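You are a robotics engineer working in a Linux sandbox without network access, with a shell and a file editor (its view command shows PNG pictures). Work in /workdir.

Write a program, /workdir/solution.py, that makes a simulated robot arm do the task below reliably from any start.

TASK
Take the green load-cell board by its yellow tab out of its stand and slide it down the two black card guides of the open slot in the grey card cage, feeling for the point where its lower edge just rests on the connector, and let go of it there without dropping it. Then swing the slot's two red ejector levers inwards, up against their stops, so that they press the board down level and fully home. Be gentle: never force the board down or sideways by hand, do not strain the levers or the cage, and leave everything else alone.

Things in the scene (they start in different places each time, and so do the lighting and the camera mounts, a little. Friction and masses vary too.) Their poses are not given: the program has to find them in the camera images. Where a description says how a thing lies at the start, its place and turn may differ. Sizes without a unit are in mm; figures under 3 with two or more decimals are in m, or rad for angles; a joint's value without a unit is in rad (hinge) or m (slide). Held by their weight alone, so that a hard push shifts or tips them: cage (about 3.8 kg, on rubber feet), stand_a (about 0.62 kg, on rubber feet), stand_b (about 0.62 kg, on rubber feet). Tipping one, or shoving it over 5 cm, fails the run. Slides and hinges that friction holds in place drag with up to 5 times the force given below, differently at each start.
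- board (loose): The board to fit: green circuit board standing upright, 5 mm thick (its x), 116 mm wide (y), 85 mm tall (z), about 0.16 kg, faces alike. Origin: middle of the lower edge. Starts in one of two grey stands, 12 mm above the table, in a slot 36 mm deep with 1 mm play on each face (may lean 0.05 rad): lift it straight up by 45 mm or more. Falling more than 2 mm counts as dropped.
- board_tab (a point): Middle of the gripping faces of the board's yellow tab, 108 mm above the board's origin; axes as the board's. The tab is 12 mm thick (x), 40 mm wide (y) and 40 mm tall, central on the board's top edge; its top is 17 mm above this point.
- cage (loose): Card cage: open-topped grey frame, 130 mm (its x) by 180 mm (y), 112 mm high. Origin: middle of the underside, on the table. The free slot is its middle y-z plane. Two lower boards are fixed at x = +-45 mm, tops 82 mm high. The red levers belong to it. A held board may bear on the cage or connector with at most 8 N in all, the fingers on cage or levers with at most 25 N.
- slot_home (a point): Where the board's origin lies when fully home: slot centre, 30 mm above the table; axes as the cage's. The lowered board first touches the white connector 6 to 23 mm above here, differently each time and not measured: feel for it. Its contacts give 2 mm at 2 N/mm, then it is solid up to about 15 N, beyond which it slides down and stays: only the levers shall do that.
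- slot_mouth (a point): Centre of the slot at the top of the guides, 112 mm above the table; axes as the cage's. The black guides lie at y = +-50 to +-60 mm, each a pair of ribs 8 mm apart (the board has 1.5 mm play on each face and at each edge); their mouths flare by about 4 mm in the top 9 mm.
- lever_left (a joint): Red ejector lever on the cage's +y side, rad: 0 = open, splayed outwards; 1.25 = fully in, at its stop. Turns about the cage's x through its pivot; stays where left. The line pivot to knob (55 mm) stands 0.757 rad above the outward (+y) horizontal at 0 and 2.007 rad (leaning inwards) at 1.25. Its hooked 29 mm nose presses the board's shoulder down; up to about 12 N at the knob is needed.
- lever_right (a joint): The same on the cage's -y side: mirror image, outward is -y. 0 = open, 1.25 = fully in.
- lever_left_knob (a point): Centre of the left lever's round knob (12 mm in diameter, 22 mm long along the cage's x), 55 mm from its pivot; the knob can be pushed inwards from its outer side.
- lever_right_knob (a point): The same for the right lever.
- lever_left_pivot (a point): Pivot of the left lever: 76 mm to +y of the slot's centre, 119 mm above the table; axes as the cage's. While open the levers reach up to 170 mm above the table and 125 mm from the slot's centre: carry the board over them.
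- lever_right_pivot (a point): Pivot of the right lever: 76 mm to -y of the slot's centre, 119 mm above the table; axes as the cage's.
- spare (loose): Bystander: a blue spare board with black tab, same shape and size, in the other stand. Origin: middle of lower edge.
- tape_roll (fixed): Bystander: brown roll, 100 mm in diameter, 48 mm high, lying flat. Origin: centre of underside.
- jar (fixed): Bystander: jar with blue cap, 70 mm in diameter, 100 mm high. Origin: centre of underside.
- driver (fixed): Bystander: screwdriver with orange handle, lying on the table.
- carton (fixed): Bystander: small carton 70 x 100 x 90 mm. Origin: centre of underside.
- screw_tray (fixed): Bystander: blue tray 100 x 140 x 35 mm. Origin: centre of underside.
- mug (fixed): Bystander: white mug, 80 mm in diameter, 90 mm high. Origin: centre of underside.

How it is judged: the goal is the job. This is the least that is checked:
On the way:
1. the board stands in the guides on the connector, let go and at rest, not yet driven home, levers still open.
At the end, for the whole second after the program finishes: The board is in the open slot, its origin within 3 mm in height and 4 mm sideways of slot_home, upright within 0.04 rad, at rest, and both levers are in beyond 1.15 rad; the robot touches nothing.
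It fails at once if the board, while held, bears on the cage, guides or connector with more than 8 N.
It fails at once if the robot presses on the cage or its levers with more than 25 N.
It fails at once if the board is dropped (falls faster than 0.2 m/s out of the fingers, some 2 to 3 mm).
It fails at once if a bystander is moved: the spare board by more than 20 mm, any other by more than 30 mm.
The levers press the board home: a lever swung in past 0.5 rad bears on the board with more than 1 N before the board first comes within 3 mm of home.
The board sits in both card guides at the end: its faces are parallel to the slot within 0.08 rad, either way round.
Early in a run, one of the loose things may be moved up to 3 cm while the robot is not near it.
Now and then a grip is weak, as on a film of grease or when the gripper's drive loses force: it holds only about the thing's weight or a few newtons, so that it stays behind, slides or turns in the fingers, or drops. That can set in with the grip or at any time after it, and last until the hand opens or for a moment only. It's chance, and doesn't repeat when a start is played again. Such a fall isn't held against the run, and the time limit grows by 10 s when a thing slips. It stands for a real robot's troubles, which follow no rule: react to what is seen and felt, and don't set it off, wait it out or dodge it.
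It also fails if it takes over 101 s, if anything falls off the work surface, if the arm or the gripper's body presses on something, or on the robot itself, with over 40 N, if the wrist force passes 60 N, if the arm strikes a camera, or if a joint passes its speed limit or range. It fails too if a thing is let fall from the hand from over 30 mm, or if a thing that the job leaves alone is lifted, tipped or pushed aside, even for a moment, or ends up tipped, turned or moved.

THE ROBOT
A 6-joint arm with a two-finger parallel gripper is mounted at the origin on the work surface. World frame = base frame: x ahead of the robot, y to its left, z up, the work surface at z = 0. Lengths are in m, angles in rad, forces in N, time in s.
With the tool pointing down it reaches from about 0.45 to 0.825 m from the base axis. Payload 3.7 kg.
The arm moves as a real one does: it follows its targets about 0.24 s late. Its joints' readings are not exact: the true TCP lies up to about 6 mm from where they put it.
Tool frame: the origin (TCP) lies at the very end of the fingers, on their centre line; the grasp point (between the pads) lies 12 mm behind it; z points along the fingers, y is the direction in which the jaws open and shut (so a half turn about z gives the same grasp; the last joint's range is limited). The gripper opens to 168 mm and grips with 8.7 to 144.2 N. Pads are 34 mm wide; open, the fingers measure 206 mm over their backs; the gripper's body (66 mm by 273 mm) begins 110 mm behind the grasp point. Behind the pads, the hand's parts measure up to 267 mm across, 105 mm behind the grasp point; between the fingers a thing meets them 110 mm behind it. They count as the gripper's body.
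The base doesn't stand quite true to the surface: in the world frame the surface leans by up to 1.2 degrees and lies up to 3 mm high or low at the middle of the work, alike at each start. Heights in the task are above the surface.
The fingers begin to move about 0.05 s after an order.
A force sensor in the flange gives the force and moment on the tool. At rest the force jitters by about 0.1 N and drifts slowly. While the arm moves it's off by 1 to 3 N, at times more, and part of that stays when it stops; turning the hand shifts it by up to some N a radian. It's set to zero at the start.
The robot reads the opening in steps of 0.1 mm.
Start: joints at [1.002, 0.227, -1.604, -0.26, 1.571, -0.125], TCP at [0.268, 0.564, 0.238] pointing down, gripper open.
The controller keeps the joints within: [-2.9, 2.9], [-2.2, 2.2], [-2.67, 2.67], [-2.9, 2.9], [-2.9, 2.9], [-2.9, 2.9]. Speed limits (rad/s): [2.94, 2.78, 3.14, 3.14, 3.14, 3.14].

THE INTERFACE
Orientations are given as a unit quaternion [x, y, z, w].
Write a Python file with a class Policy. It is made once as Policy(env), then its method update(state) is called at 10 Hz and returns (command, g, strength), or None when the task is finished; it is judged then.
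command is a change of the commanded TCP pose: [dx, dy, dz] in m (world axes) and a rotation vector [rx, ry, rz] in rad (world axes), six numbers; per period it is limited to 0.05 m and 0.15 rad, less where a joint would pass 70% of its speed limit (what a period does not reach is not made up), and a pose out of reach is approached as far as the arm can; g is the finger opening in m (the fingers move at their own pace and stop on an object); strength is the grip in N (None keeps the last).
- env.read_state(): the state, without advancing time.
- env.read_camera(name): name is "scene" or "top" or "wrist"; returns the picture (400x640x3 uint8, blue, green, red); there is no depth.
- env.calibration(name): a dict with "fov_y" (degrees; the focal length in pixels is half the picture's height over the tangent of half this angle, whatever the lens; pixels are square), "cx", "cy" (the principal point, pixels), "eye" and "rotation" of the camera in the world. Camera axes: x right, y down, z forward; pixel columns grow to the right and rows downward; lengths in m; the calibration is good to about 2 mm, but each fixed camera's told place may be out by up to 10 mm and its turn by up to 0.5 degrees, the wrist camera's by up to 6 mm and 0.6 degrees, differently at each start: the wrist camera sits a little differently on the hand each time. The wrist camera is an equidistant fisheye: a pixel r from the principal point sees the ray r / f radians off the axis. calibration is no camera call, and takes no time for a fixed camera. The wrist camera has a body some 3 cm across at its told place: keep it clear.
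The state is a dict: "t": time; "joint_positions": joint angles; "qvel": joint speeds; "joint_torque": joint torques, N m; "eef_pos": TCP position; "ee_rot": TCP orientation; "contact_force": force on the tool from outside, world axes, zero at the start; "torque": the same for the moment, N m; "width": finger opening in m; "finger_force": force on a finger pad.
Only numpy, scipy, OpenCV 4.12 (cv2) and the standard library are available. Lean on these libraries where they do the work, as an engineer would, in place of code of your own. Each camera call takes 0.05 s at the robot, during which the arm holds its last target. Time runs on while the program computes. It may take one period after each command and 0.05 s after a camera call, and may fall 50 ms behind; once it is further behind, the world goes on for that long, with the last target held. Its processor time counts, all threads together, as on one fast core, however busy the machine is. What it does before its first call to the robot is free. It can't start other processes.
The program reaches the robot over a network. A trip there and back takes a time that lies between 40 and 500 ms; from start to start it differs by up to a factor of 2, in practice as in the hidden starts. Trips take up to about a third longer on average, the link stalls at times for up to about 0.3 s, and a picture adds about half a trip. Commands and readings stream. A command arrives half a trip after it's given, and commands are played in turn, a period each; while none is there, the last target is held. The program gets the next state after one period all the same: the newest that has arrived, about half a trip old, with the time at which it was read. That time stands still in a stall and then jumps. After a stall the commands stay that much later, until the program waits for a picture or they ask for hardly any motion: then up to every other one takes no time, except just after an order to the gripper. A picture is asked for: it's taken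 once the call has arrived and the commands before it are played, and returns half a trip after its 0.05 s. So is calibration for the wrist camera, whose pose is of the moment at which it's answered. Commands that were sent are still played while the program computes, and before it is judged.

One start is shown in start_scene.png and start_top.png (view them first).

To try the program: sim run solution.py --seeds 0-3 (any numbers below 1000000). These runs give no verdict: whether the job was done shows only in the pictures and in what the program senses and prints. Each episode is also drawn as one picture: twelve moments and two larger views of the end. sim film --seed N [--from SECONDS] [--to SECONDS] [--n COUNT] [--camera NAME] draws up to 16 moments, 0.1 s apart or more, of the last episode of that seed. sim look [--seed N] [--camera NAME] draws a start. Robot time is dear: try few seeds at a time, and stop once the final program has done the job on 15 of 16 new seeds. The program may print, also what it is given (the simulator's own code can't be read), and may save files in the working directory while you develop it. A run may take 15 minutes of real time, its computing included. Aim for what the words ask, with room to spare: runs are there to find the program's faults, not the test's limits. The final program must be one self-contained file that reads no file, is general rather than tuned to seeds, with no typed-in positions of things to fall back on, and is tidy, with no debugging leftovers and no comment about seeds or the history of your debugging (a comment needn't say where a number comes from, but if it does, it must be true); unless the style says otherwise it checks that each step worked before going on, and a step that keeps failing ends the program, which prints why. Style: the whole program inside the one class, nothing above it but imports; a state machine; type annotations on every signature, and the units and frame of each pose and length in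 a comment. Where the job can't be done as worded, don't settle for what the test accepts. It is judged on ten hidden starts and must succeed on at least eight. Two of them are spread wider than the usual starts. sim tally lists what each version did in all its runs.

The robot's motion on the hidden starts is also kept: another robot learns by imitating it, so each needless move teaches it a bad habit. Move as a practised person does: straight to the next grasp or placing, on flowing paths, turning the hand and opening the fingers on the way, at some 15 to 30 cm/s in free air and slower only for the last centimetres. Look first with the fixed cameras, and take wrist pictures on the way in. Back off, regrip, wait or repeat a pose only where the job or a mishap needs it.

View /workdir/start_scene.png

View /workdir/start_top.png

```bash
cd /workdir; ls -la; sim --help; sim run --help; sim look --help; sim film --help; nproc; python3 -V; python3 -c "import numpy, scipy, cv2; print(numpy.__version__, scipy.__version__, cv2.__version__)"
```

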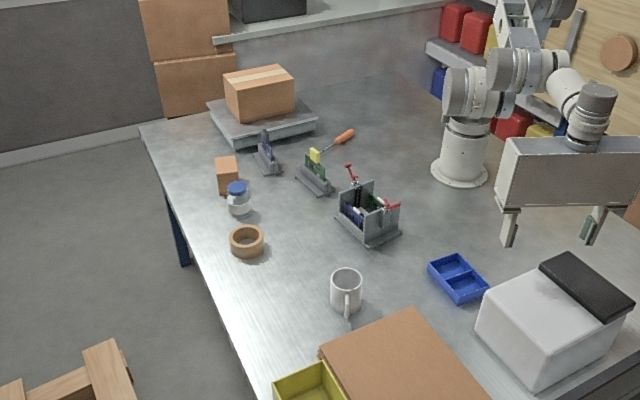

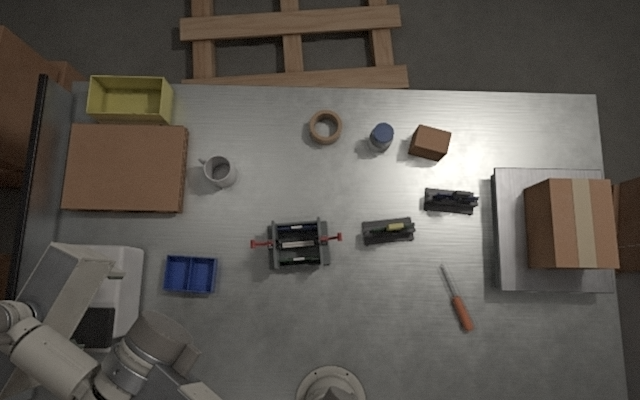

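```text
total 672
drwxr-xr-x  3 agent agent   4096 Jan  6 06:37 .
drwxr-xr-x 23 root  root    4096 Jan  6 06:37 ..
drwxr-xr-x  2 agent agent   4096 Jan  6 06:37 pics
-rw-r--r--  1 agent agent 349816 Jan  1  1970 start_scene.png
-rw-r--r--  1 agent agent 320686 Jan  1  1970 start_top.png
usage: sim [-h] {run,look,film,tally} ...

positional arguments:
  {run,look,film,tally}

options:
  -h, --help            show this help message and exit
usage: sim run [-h] [--seeds SEEDS] [--film] program

positional arguments:
  program

options:
  -h, --help     show this help message and exit
  --seeds SEEDS
  --film
usage: sim look [-h] [--seed SEED] [--camera CAMERA]

options:
  -h, --help       show this help message and exit
  --seed SEED
  --camera CAMERA
usage: sim film [-h] [--seed SEED] [--from START] [--to STOP] [--n N]
                [--camera CAMERA]

options:
  -h, --help       show this help message and exit
  --seed SEED
  --from START
  --to STOP
  --n N
  --camera CAMERA
4
Python 3.13.15
2.3.5 1.16.1 4.12.0
```

```bash
cd /workdir; mkdir -p d; cat > grab.py <<'E'
import numpy as np, cv2, pickle, time, os
class Policy:
    def __init__(s, env):
        s.env=env
        d={}
        for n in ['scene','top','wrist']:
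            d[n]=env.read_camera(n); d[n+'_c']=env.calibration(n)
            print(n,d[n+'_c'], env.read_state()['t'])
        d['state']=env.read_state()
        print(d['state'])
        k=len([f for f in os.listdir('/workdir/d') if f.startswith('g')])
        pickle.dump(d,open('/workdir/d/g%d.pkl'%k,'wb'))
    def update(s,st): return None
E
sim run grab.py --seeds 0-1; ls d pics; sim look --seed 2 --camera wrist; sim look --seed 2; ls pics
```

```text
seed 0: ran (2.13 s)
  peaks (forces smoothed over 0.04 s; joint_speed as a share of its limit): {'wrist_N': 0.02, 'joint_speed': 0.0}
  printed:
    scene {'fov_y': 43.27951257863501, 'cx': 322.7132353644285, 'cy': 191.6112741231661, 'eye': array([1.11361036, 1.05663896, 1.02735589]), 'rotation': array([ 0.22096988,  0.87123302, -0.42269902, -0.11597793])} 0.175
    top {'fov_y': 50.97970268486722, 'cx': 317.948912068587, 'cy': 200.92321350698094, 'eye': array([0.3565059 , 0.03301396, 1.25804662]), 'rotation': array([ 0.70752747, -0.70183149,  0.05825241, -0.05868653])} 0.4167
    wrist {'fov_y': 65.70646984690485, 'cx': 324.7015678986572, 'cy': 201.68463491246717, 'eye': array([0.28660362, 0.65163652, 0.45823732]), 'rotation': array([ 0.96722992, -0.21791748, -0.02949608,  0.12691821])} 0.775
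    {'t': 0.775, 'joint_positions': array([ 1.00188643,  0.22658504, -1.60498178, -0.25951646,  1.57078582,
           -0.12511354]), 'qvel': array([-1.25117703e-04, -1.03635075e-03,  1.07311573e-05, -1.80412283e-03,
            1.29919106e-03, -1.71618639e-03]), 'joint_torque': array([-2.70637307e-01, -4.97045191e+01,  3.36620333e+01, -8.70524416e+00,
           -3.49094748e-03, -6.30990249e-03]), 'eef_pos': array([0.26810942, 0.56407647, 0.23796505]), 'ee_rot': array([ 8.45390613e-01,  5.34148217e-01, -5.65493667e-04,  2.70914121e-04]), 'contact_force': array([-0.08052837, -0.08039222, -0.0836299 ]), 'torque': array([ 0.0044252 ,  0.00030383, -0.00394662]), 'finger_force': 0.0, 'width': 0.168021}
seed 1: ran (1.85 s)
  peaks (forces smoothed over 0.04 s; joint_speed as a share of its limit): {'wrist_N': 0.02, 'joint_speed': 0.0}
  printed:
    scene {'fov_y': 43.27951257863501, 'cx': 322.7132353644285, 'cy': 191.6112741231661, 'eye': array([1.0994703 , 1.07855587, 1.02405624]), 'rotation': array([ 0.21656088,  0.87356405, -0.42461403, -0.09843863])} 0.1167
    top {'fov_y': 50.97970268486722, 'cx': 317.948912068587, 'cy': 200.92321350698094, 'eye': array([0.35078254, 0.0552027 , 1.23679742]), 'rotation': array([ 0.7102659 , -0.69863693,  0.06841138, -0.05242784])} 0.2833
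    wrist {'fov_y': 65.70646984690485, 'cx': 324.7015678986572, 'cy': 201.68463491246717, 'eye': array([0.28660612, 0.65163505, 0.45823733]), 'rotation': array([ 0.9672299 , -0.21791742, -0.02949608,  0.12691845])} 0.5167
    {'t': 0.5167, 'joint_positions': array([ 1.00191918,  0.22661279, -1.60494277, -0.25952006,  1.57081235,
           -0.1250921 ]), 'qvel': array([ 0.0003767 , -0.00031888,  0.00032487, -0.00070386,  0.0004232 ,
           -0.00015623]), 'joint_torque': array([-3.18121828e-01, -4.97370622e+01,  3.35877641e+01, -8.79163497e+00,
           -2.69513964e-02, -2.16591473e-03]), 'eef_pos': array([0.26809184, 0.56410207, 0.23796992]), 'ee_rot': array([ 8.45387600e-01,  5.34152995e-01, -5.64390676e-04,  2.55765200e-04]), 'contact_force': array([-0.27388005,  0.0861113 , -0.04051865]), 'torque': array([2.55723941e-05, 3.73445267e-03, 6.67039966e-04]), 'finger_force': 0.0, 'width': 0.168021}
2 run
d:
g0.pkl
g1.pkl

pics:
picture: /workdir/pics/look_1.png
picture: /workdir/pics/look_2.png
look_1.png
look_2.png
```

```bash
cd /workdir; cat > v.py <<'E'
import pickle,cv2,numpy as np
for k in (0,1):
    d=pickle.load(open(f'd/g{k}.pkl','rb'))
    a=cv2.resize(d['top'][150:330,200:520],None,fx=4,fy=4,interpolation=cv2.INTER_CUBIC)
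    b=cv2.resize(d['scene'][100:280,180:500],None,fx=4,fy=4,interpolation=cv2.INTER_CUBIC)
    cv2.imwrite(f'd/v{k}.png',np.vstack([a,b]))
E
python3 v.py
```

View /workdir/d/v0.png

View /workdir/d/v1.png

View /workdir/pics/look_1.png

View /workdir/pics/look_2.png

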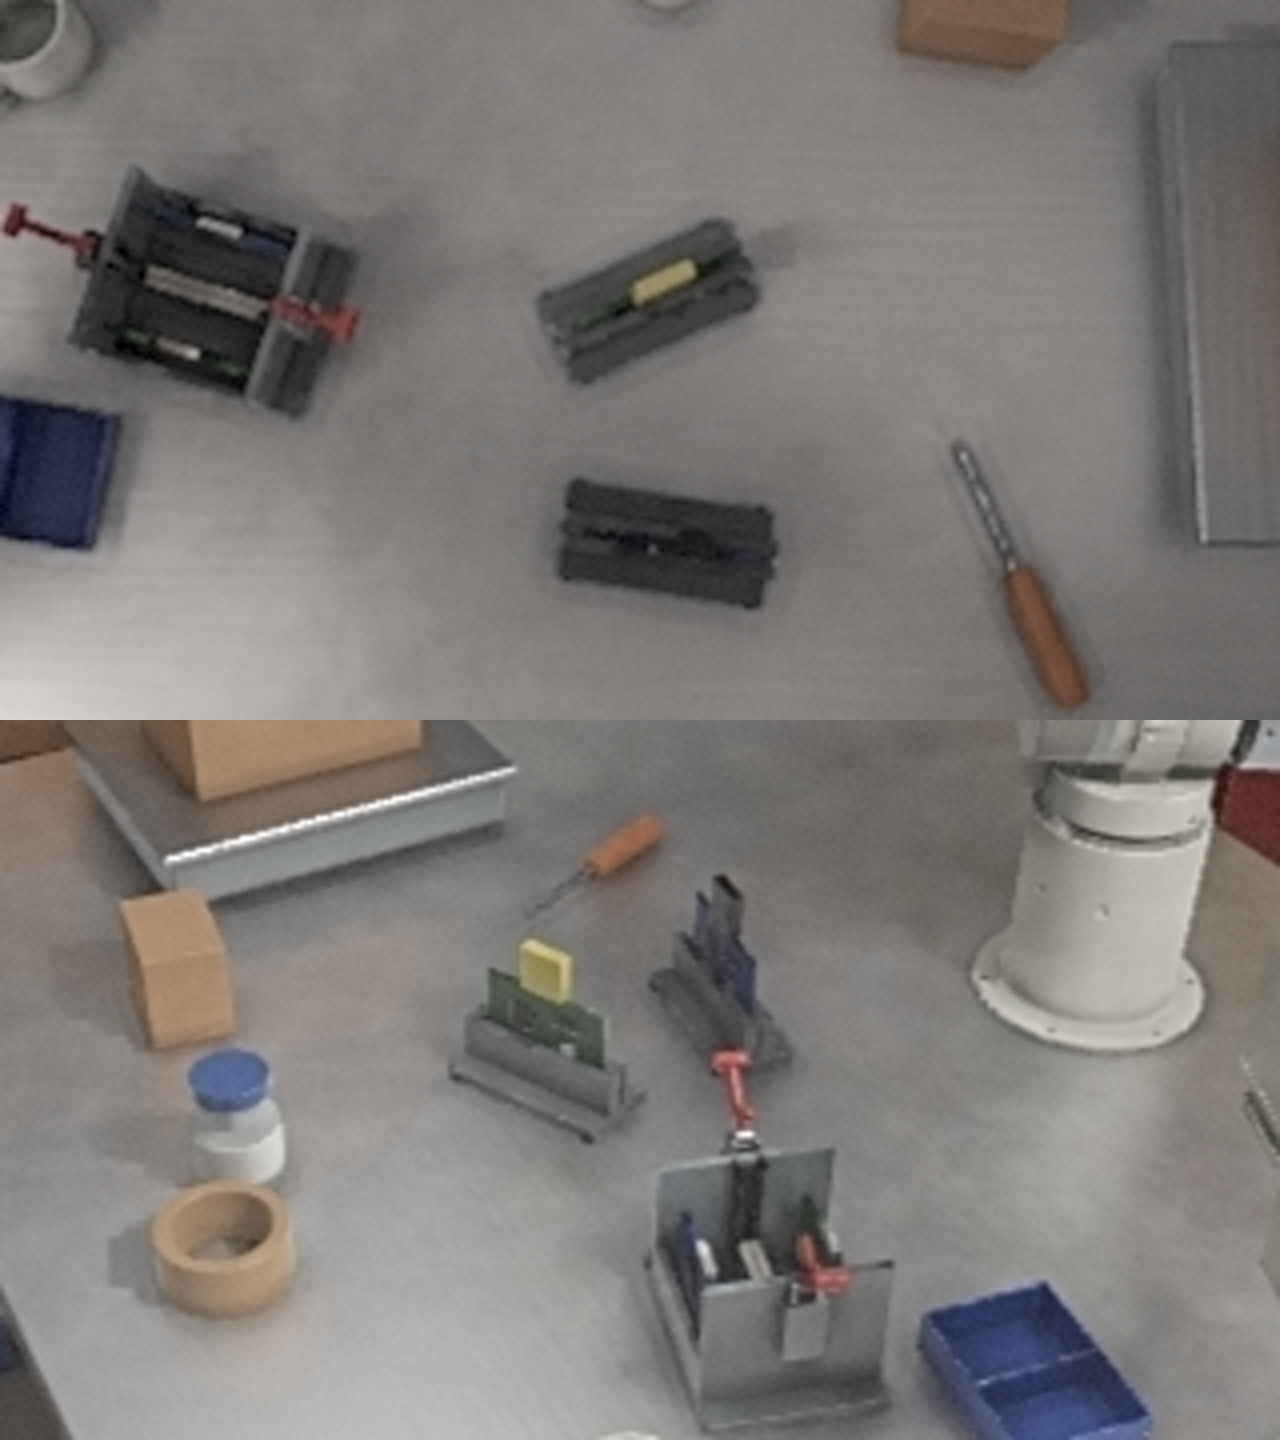

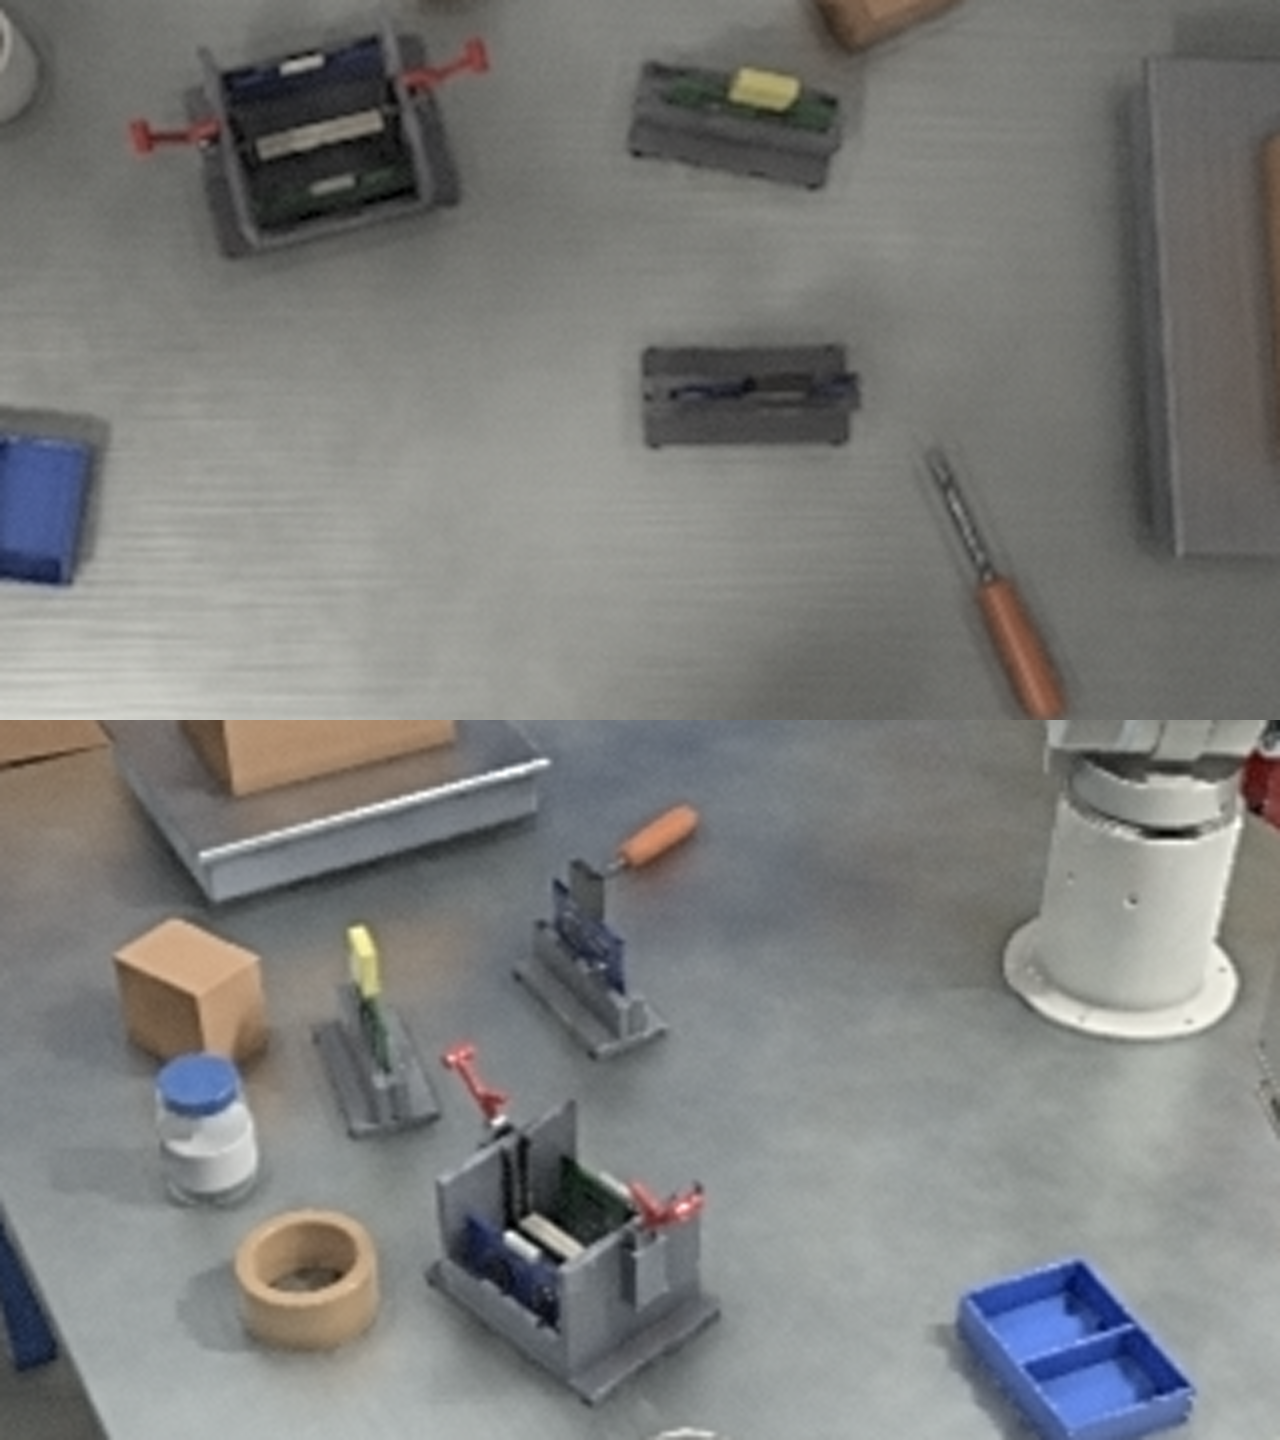

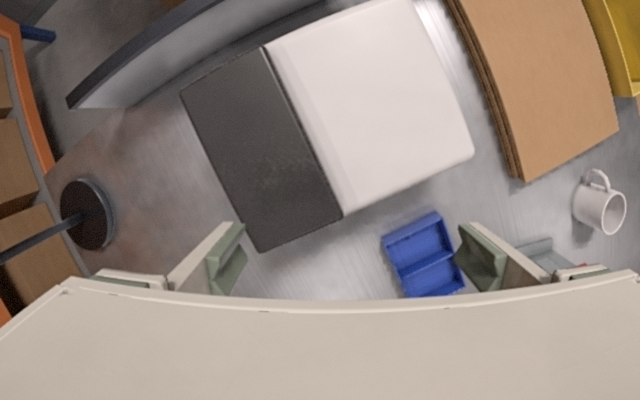

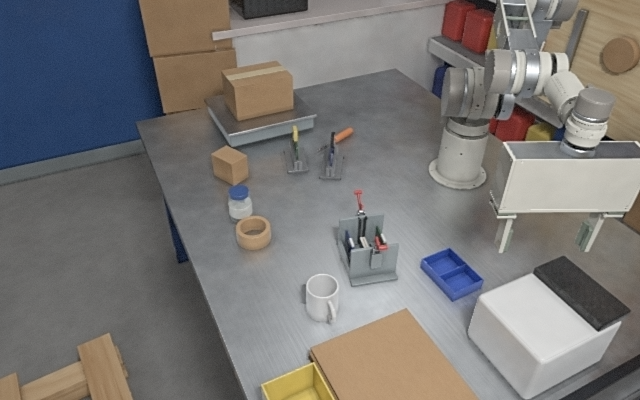

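```bash
cd /workdir; cat > survey.py <<'E'
import numpy as np, cv2, pickle, os
from scipy.spatial.transform import Rotation as R
def down(yaw): return R.from_euler('z',yaw)*R.from_euler('x',np.pi)
class Policy:
    def __init__(s, env):
        s.env=env; s.log=[]; s.pics=[]; s.g=0.168; s.f=20
        s.st=env.read_state(); s.p=s.st['eef_pos'].copy(); s.r=R.from_quat(s.st['ee_rot'])
        s.gen=s.main()
    def pic(s,n,tag=''):
        a=s.env.read_state(); im=s.env.read_camera(n); b=s.env.read_state(); c=s.env.calibration(n)
        s.pics.append(dict(n=n,im=im,c=c,st=b,t0=a['t'],tag=tag,t2=s.env.read_state()['t'])); return im,c
    def back(s,c,uv,z):
        f=200/np.tan(np.radians(c['fov_y'])/2)
        d=R.from_quat(c['rotation']).apply([(uv[0]-c['cx'])/f,(uv[1]-c['cy'])/f,1])
        return c['eye']+d*(z-c['eye'][2])/d[2]
    def move(s,p,r,v=0.25,wait=6):
        p0,r0=s.p.copy(),s.r; rv=(r*r0.inv()).as_rotvec()
        n=int(max(np.linalg.norm(p-p0)/v*1.5,np.linalg.norm(rv)/0.6,0.5)*10)
        for i in range(1,n+1):
            u=i/n; u=u*u*(3-2*u)
            pn=p0+(p-p0)*u; rn=R.from_rotvec(rv*u)*r0
            c=np.r_[pn-s.p,(rn*s.r.inv()).as_rotvec()]; s.p,s.r=pn,rn
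            yield c
        for i in range(wait): yield np.zeros(6)
    def main(s):
        s.pic('scene'); im,c=s.pic('top'); s.pic('wrist','start')
        h=cv2.cvtColor(im,cv2.COLOR_BGR2HSV).astype(int)
        def blobs(m,z):
            n,l,st,ce=cv2.connectedComponentsWithStats(m.astype(np.uint8)); o=[]
            for i in range(1,n):
                P=s.back(c,ce[i],z)
                if st[i,4]>8 and 0.35<P[0]<0.85 and abs(P[1])<0.42 and st[i,4]<200: o.append((st[i,4],P,np.array([s.back(c,q[::-1],z) for q in np.argwhere(l==i)])))
            return sorted(o,key=lambda a:-a[0])
        red=blobs(((h[...,0]<6)|(h[...,0]>172))&(h[...,1]>120)&(h[...,2]>50),0.145)
        ye=blobs((h[...,0]>22)&(h[...,0]<36)&(h[...,1]>80)&(h[...,2]>90),0.13)
        print([(a[0],a[1]) for a in red],[(a[0],a[1]) for a in ye])
        C=(red[0][1]+red[1][1])/2; d=red[0][1]-red[1][1]; d*=np.sign(d[1]); yc=np.arctan2(d[1],d[0])
        T=ye[0][1]; d=np.linalg.svd(ye[0][2]-ye[0][2].mean(0))[2][0]; d*=np.sign(d[1]); yt=np.arctan2(d[1],d[0])
        print(C,yc,T,yt)
        def at(P,y,a,b,z): return np.array([P[0]+a*np.cos(y)-b*np.sin(y),P[1]+a*np.sin(y)+b*np.cos(y),z])
        for (a,b,z,dy) in [(0,0,.30,0),(0,0,.23,0),(-.08,0,.19,0),(-.04,.08,.20,0),(0,0,.20,-np.pi/2),(0.0,-.05,.20,-np.pi/2),(-.16,0,.22,0)]:
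            yield from s.move(at(C,yc,a,b,z),down(yc+dy)); s.pic('wrist','cage')
        s.g=0.05
        for (a,b,z,dy) in [(0,0,.25,0),(0,0,.18,0),(0,0,.18,-np.pi/2),(-.06,0.06,.18,0)]:
            yield from s.move(at(T,yt,a,b,z),down(yt+dy)); s.pic('wrist','tab')
        s.g=0.0
        yield from s.move(at(T,yt,0,0,.25),down(yt-1.0)); s.pic('wrist','closed'); s.pic('scene'); s.pic('top')
    def update(s,st):
        s.st=st
        c=next(s.gen,None)
        s.log.append((st,s.p.copy(),s.r.as_quat(),s.g))
        if c is None:
            k=len([f for f in os.listdir('/workdir/d') if f.startswith('s') and f.endswith('pkl')])
            pickle.dump((s.pics,s.log),open('/workdir/d/s%d.pkl'%k,'wb')); return None
        return c,s.g,s.f
E
sim run survey.py --seeds 0; cat > v.py <<'E'
import pickle,cv2,numpy as np
P,L=pickle.load(open('d/s0.pkl','rb'))
W=[p['im'] for p in P if p['n']=='wrist'][1:]
cv2.imwrite('d/v0.png',np.vstack([np.hstack(W[i:i+3]) for i in range(0,12,3)]))
for p in P: print(p['n'],p['t0'],p['st']['t'],p['t2'])
E
python3 v.py
```

View /workdir/d/v0.png

```text
seed 0: stopped at 0.82 s: the program stopped with an error, or used up its computing time (0.82 s)
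  peaks (forces smoothed over 0.04 s; joint_speed as a share of its limit): {'wrist_N': 0.02, 'joint_speed': 0.0}
  printed:
    Traceback (most recent call last):
      File "/workdir/survey.py", line 50, in update
        c=next(s.gen,None)
      File "/workdir/survey.py", line 37, in main
        C=(red[0][1]+red[1][1])/2; d=red[0][1]-red[1][1]; d*=np.sign(d[1]); yc=np.arctan2(d[1],d[0])
                     ~~~^^^
    IndexError: list index out of range
    [(np.int32(13), array([0.52807682, 0.34013309, 0.145     ]))] [(np.int32(17), array([ 0.49405144, -0.0981898 ,  0.13      ]))]
1 run
Traceback (most recent call last):
  File "/workdir/v.py", line 2, in <module>
    P,L=pickle.load(open('d/s0.pkl','rb'))
                    ~~~~^^^^^^^^^^^^^^^^^
FileNotFoundError: [Errno 2] No such file or directory: 'd/s0.pkl'
```

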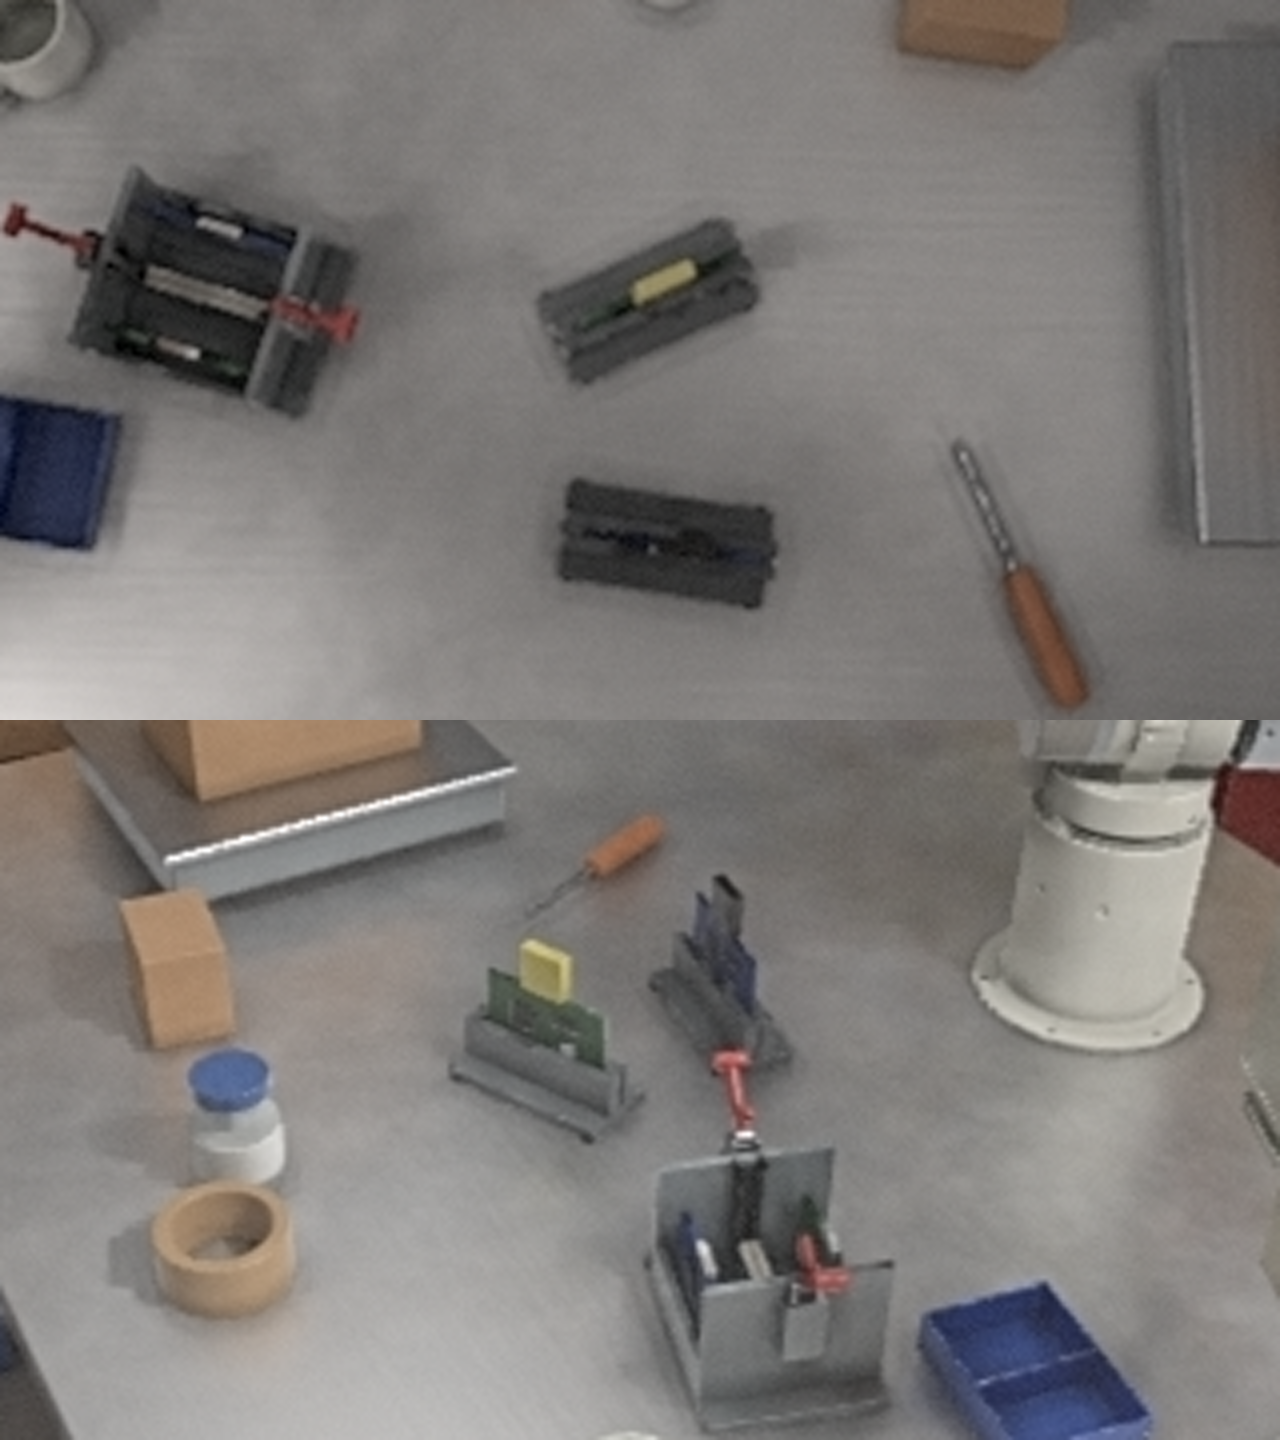

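```bash
cd /workdir; cat > v.py <<'E'
import pickle,cv2,numpy as np
np.set_printoptions(linewidth=200)
d=pickle.load(open('d/g0.pkl','rb'))
im=d['top'];h=cv2.cvtColor(im,cv2.COLOR_BGR2HSV)
for k in range(3): print(h[214:227,357:376,k])
for k in range(3): print(h[199:212,199:216,k])
E
python3 v.py
```

```text
[[15 15 15 30 15 30 30 30 24 26 27 25 26 26 25 26 27 30 36]
 [15  0 30 30 30 23 24 26 24 25 25 25 24 25 24 25 25 30 34]
 [ 0 15 30 30 24 26 25 26 24 25 25 25 25 25 25 25 26 28 33]
 [30 30 24 23 25 26 25 25 24 25 25 24 25 25 24 26 26 27 30]
 [30 25 24 24 26 25 25 24 25 24 25 24 24 25 25 25 26 27 30]
 [21 23 25 25 24 24 25 25 24 24 24 24 24 24 25 24 25 26 27]
 [25 25 24 25 24 25 24 24 24 24 24 25 24 24 25 25 25 27 30]
 [24 23 24 25 25 24 24 24 24 24 24 24 23 24 24 24 24 25 23]
 [26 25 25 25 24 24 25 24 24 24 24 23 23 24 23 23 25 23 30]
 [28 25 26 25 25 25 24 24 24 23 24 23 23 23 21 24 20 30 15]
 [32 27 26 25 25 24 24 23 23 24 25 23 20 23 20 30 30 30 30]
 [35 28 27 25 25 24 23 23 24 21 24 30 20 15 30 30  0  0  0]
 [39 33 28 26 24 25 21 21 24 30 30 30  0  0 30  0 30 30  0]]
[[  6   7   7   3   7   6   7  10  16  24  32  41  55  59  54  50  48  28  19]
 [  7   3   3   6   7  12  16  23  34  46  59  79  69  64  53  53  57  51  30]
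 [  3   7   6  10  16  27  38  47  68  72  74  74  68  65  61  56  64 105  66]
 [  7  10  17  26  36  55  67  76  76  69  72  76  74  75  72  61  60  90  88]
 [ 10  20  36  52  73  78  70  70  74  75  78  83  83  80  71  62  58  88 106]
 [ 25  43  65  67  68  72  71  75  79  83  84  83  82  77  74  72  72  89  62]
 [ 44  52  56  64  71  76  79  83  84  83  79  78  78  81  82  86  92  61  28]
 [ 49  58  57  65  77  83  83  83  78  79  81  83  87  93  82  68  46  23  17]
 [ 47  60  61  68  78  79  76  77  76  80  91  96  89  69  54  40  23  15   8]
 [ 55  62  64  67  71  76  75  74  85  93  73  67  53  35  26  20  11   7   7]
 [ 74  58  56  62  72  77  83  75  66  62  44  33  24  15  12   9   4   4   4]
 [ 79  55  52  61  90  92  82  55  42  25  19  11  13  10   5   5   5   4   4]
 [121  73  53  58  70  60  44  30  20  12   9   4   5   6   5   0   4   4   4]]
[[ 91  77  78  77  75  81  76  76  78  74  72  75  70  69  81  72  58  63  66]
 [ 77  78  76  79  77  82  82  77  74  72  73  71  92 111 130 115  80  55  59]
 [ 74  77  80  76  78  76  73  76  71  82  97 113 131 146 150 141  96  39  35]
 [ 76  75  77  77  79  70  72  81 101 125 138 144 151 152 153 151 114  51  29]
 [ 73  75  71  73  70  82 110 127 138 146 151 151 151 149 151 149 118  52  24]
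 [ 71  72  67  87 113 128 143 150 151 151 152 151 150 146 134 113  81  43  37]
 [ 64  83 114 131 144 147 152 151 149 150 151 144 134 114  93  68  47  46  55]
 [ 73 101 143 154 149 147 151 151 151 142 126 108  91  71  62  56  55  66  61]
 [ 87 110 141 154 150 148 150 139 128 109  84  69  60  59  57  58  67  68  67]
 [ 74 107 136 149 147 135 123 110  84  63  66  61  58  65  69  64  67  78  71]
 [ 52  96 131 131 117  99  80  75  66  58  64  62  64  67  64  56  59  71  69]
 [ 42  79 108 100  65  58  53  60  61  70  66  71  60  53  50  49  55  61  61]
 [ 21  42  67  66  51  51  58  59  65  65  60  58  51  44  47  55  59  65  68]]
[[ 9  9  7  5  6  6  5  6  8 10 10 12 12 12 12 12 15]
 [ 9  7  5  5  3  3  4  4  6  8  9 12 12 12 10 10 12]
 [ 7  5  4  3  2  2  3  3  2  7  9 10 10 12 12 10 12]
 [ 6  4  3  2  2  2  2  3  2  3  8  9 10 10 12 12 12]
 [ 5  4  1  1  1  1  2  1  2  4  5  7  9  9 10 10 15]
 [ 5  3  2  1  1  1  1  1  1  3  4  5  6  7  9  9 13]
 [ 4  3  2  1  1  1  1  1  1  3  3  5  4  5  6  7  8]
 [ 4  3  2  1  1  1  1  1  1  1  2  3  3  4  4  5  5]
 [ 4  3  1  2  1  1  1  1  1  1  2  2  4  3  3  3  3]
 [ 5  3  3  2  2  1  3  3  1  3  3  3  3  3  1  1  1]
 [ 8  4  4  2  3  2  2  4  4  4  4  3  3  3  3  1  1]
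 [ 8  6  5  5  5  5  6  7  6  5  5  4  4  4  2  1  1]
 [ 9  9 10  7  8  8  8  9  9  8  7  6  5  3  4  2  2]]
[[ 12  12  15  20  24  23  19  17  14  10  10   9   9   9   9   9  11]
 [ 12  15  21  29  35  33  28  23  17  14  12   9   9   9  11  11   9]
 [ 15  19  27  43  69  62  51  36  22  15  12  10  11   9   9  11   9]
 [ 16  22  33  54  95 101 120  59  29  19  14  12  11  11   9   9   9]
 [ 17  26  40  73 116 117 135  57  33  23  18  16  13  13  11  11  11]
 [ 20  31  52 107 131 143 154  71  40  30  24  20  17  16  13  13  13]
 [ 23  37  68 120 123 145 176 110  65  48  41  32  25  22  18  16  15]
 [ 24  41  89 114 129 155 156 122 115 121  92  58  44  32  26  22  21]
 [ 23  43  95 119 142 114  63  57  74  91 110 142  97  62  47  41  34]
 [ 20  30  51  85 132  58  38  34  37  42  58 104 146 170 159 108  60]
 [ 17  21  28  32  37  30  24  24  24  26  30  39  47  56  98 109 100]
 [ 12  15  19  19  19  20  16  15  17  18  20  24  28  31  38  57  90]
 [ 11  11  14  15  13  13  13  12  12  14  16  17  19  20  24  30  39]]
[[150 149 149 151 150 154 151 149 148 147 146 145 144 146 141 143 139]
 [152 154 158 148 137 146 154 155 154 150 148 145 147 146 145 143 139]
 [154 161 161 137 100 115 119 126 148 152 150 148 143 143 141 141 138]
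 [157 162 163 133  91  86  66 103 142 151 149 147 144 139 138 136 138]
 [163 168 158 116  86  85  66 121 153 157 152 147 142 140 138 136 137]
 [170 175 142  88  82  75  63 112 152 161 158 153 147 144 141 138 137]
 [170 160 117  81  87  74  55  74 106 121 123 143 151 148 145 140 140]
 [167 143  89  85  79  64  59  65  62  55  69  97 116 136 148 150 146]
 [170 131  75  73  63  74 122 121  90  70  58  45  63  91 108 117 136]
 [167 154 115  81  52 109 155 157 146 134 102  59  42  36  37  52  94]
 [167 167 154 145 131 145 160 161 157 155 144 123 115 100  60  54  64]
 [165 165 164 164 158 156 158 157 152 153 150 149 146 140 127  94  65]
 [163 160 159 158 156 156 157 151 147 147 146 148 146 150 147 136 123]]
```

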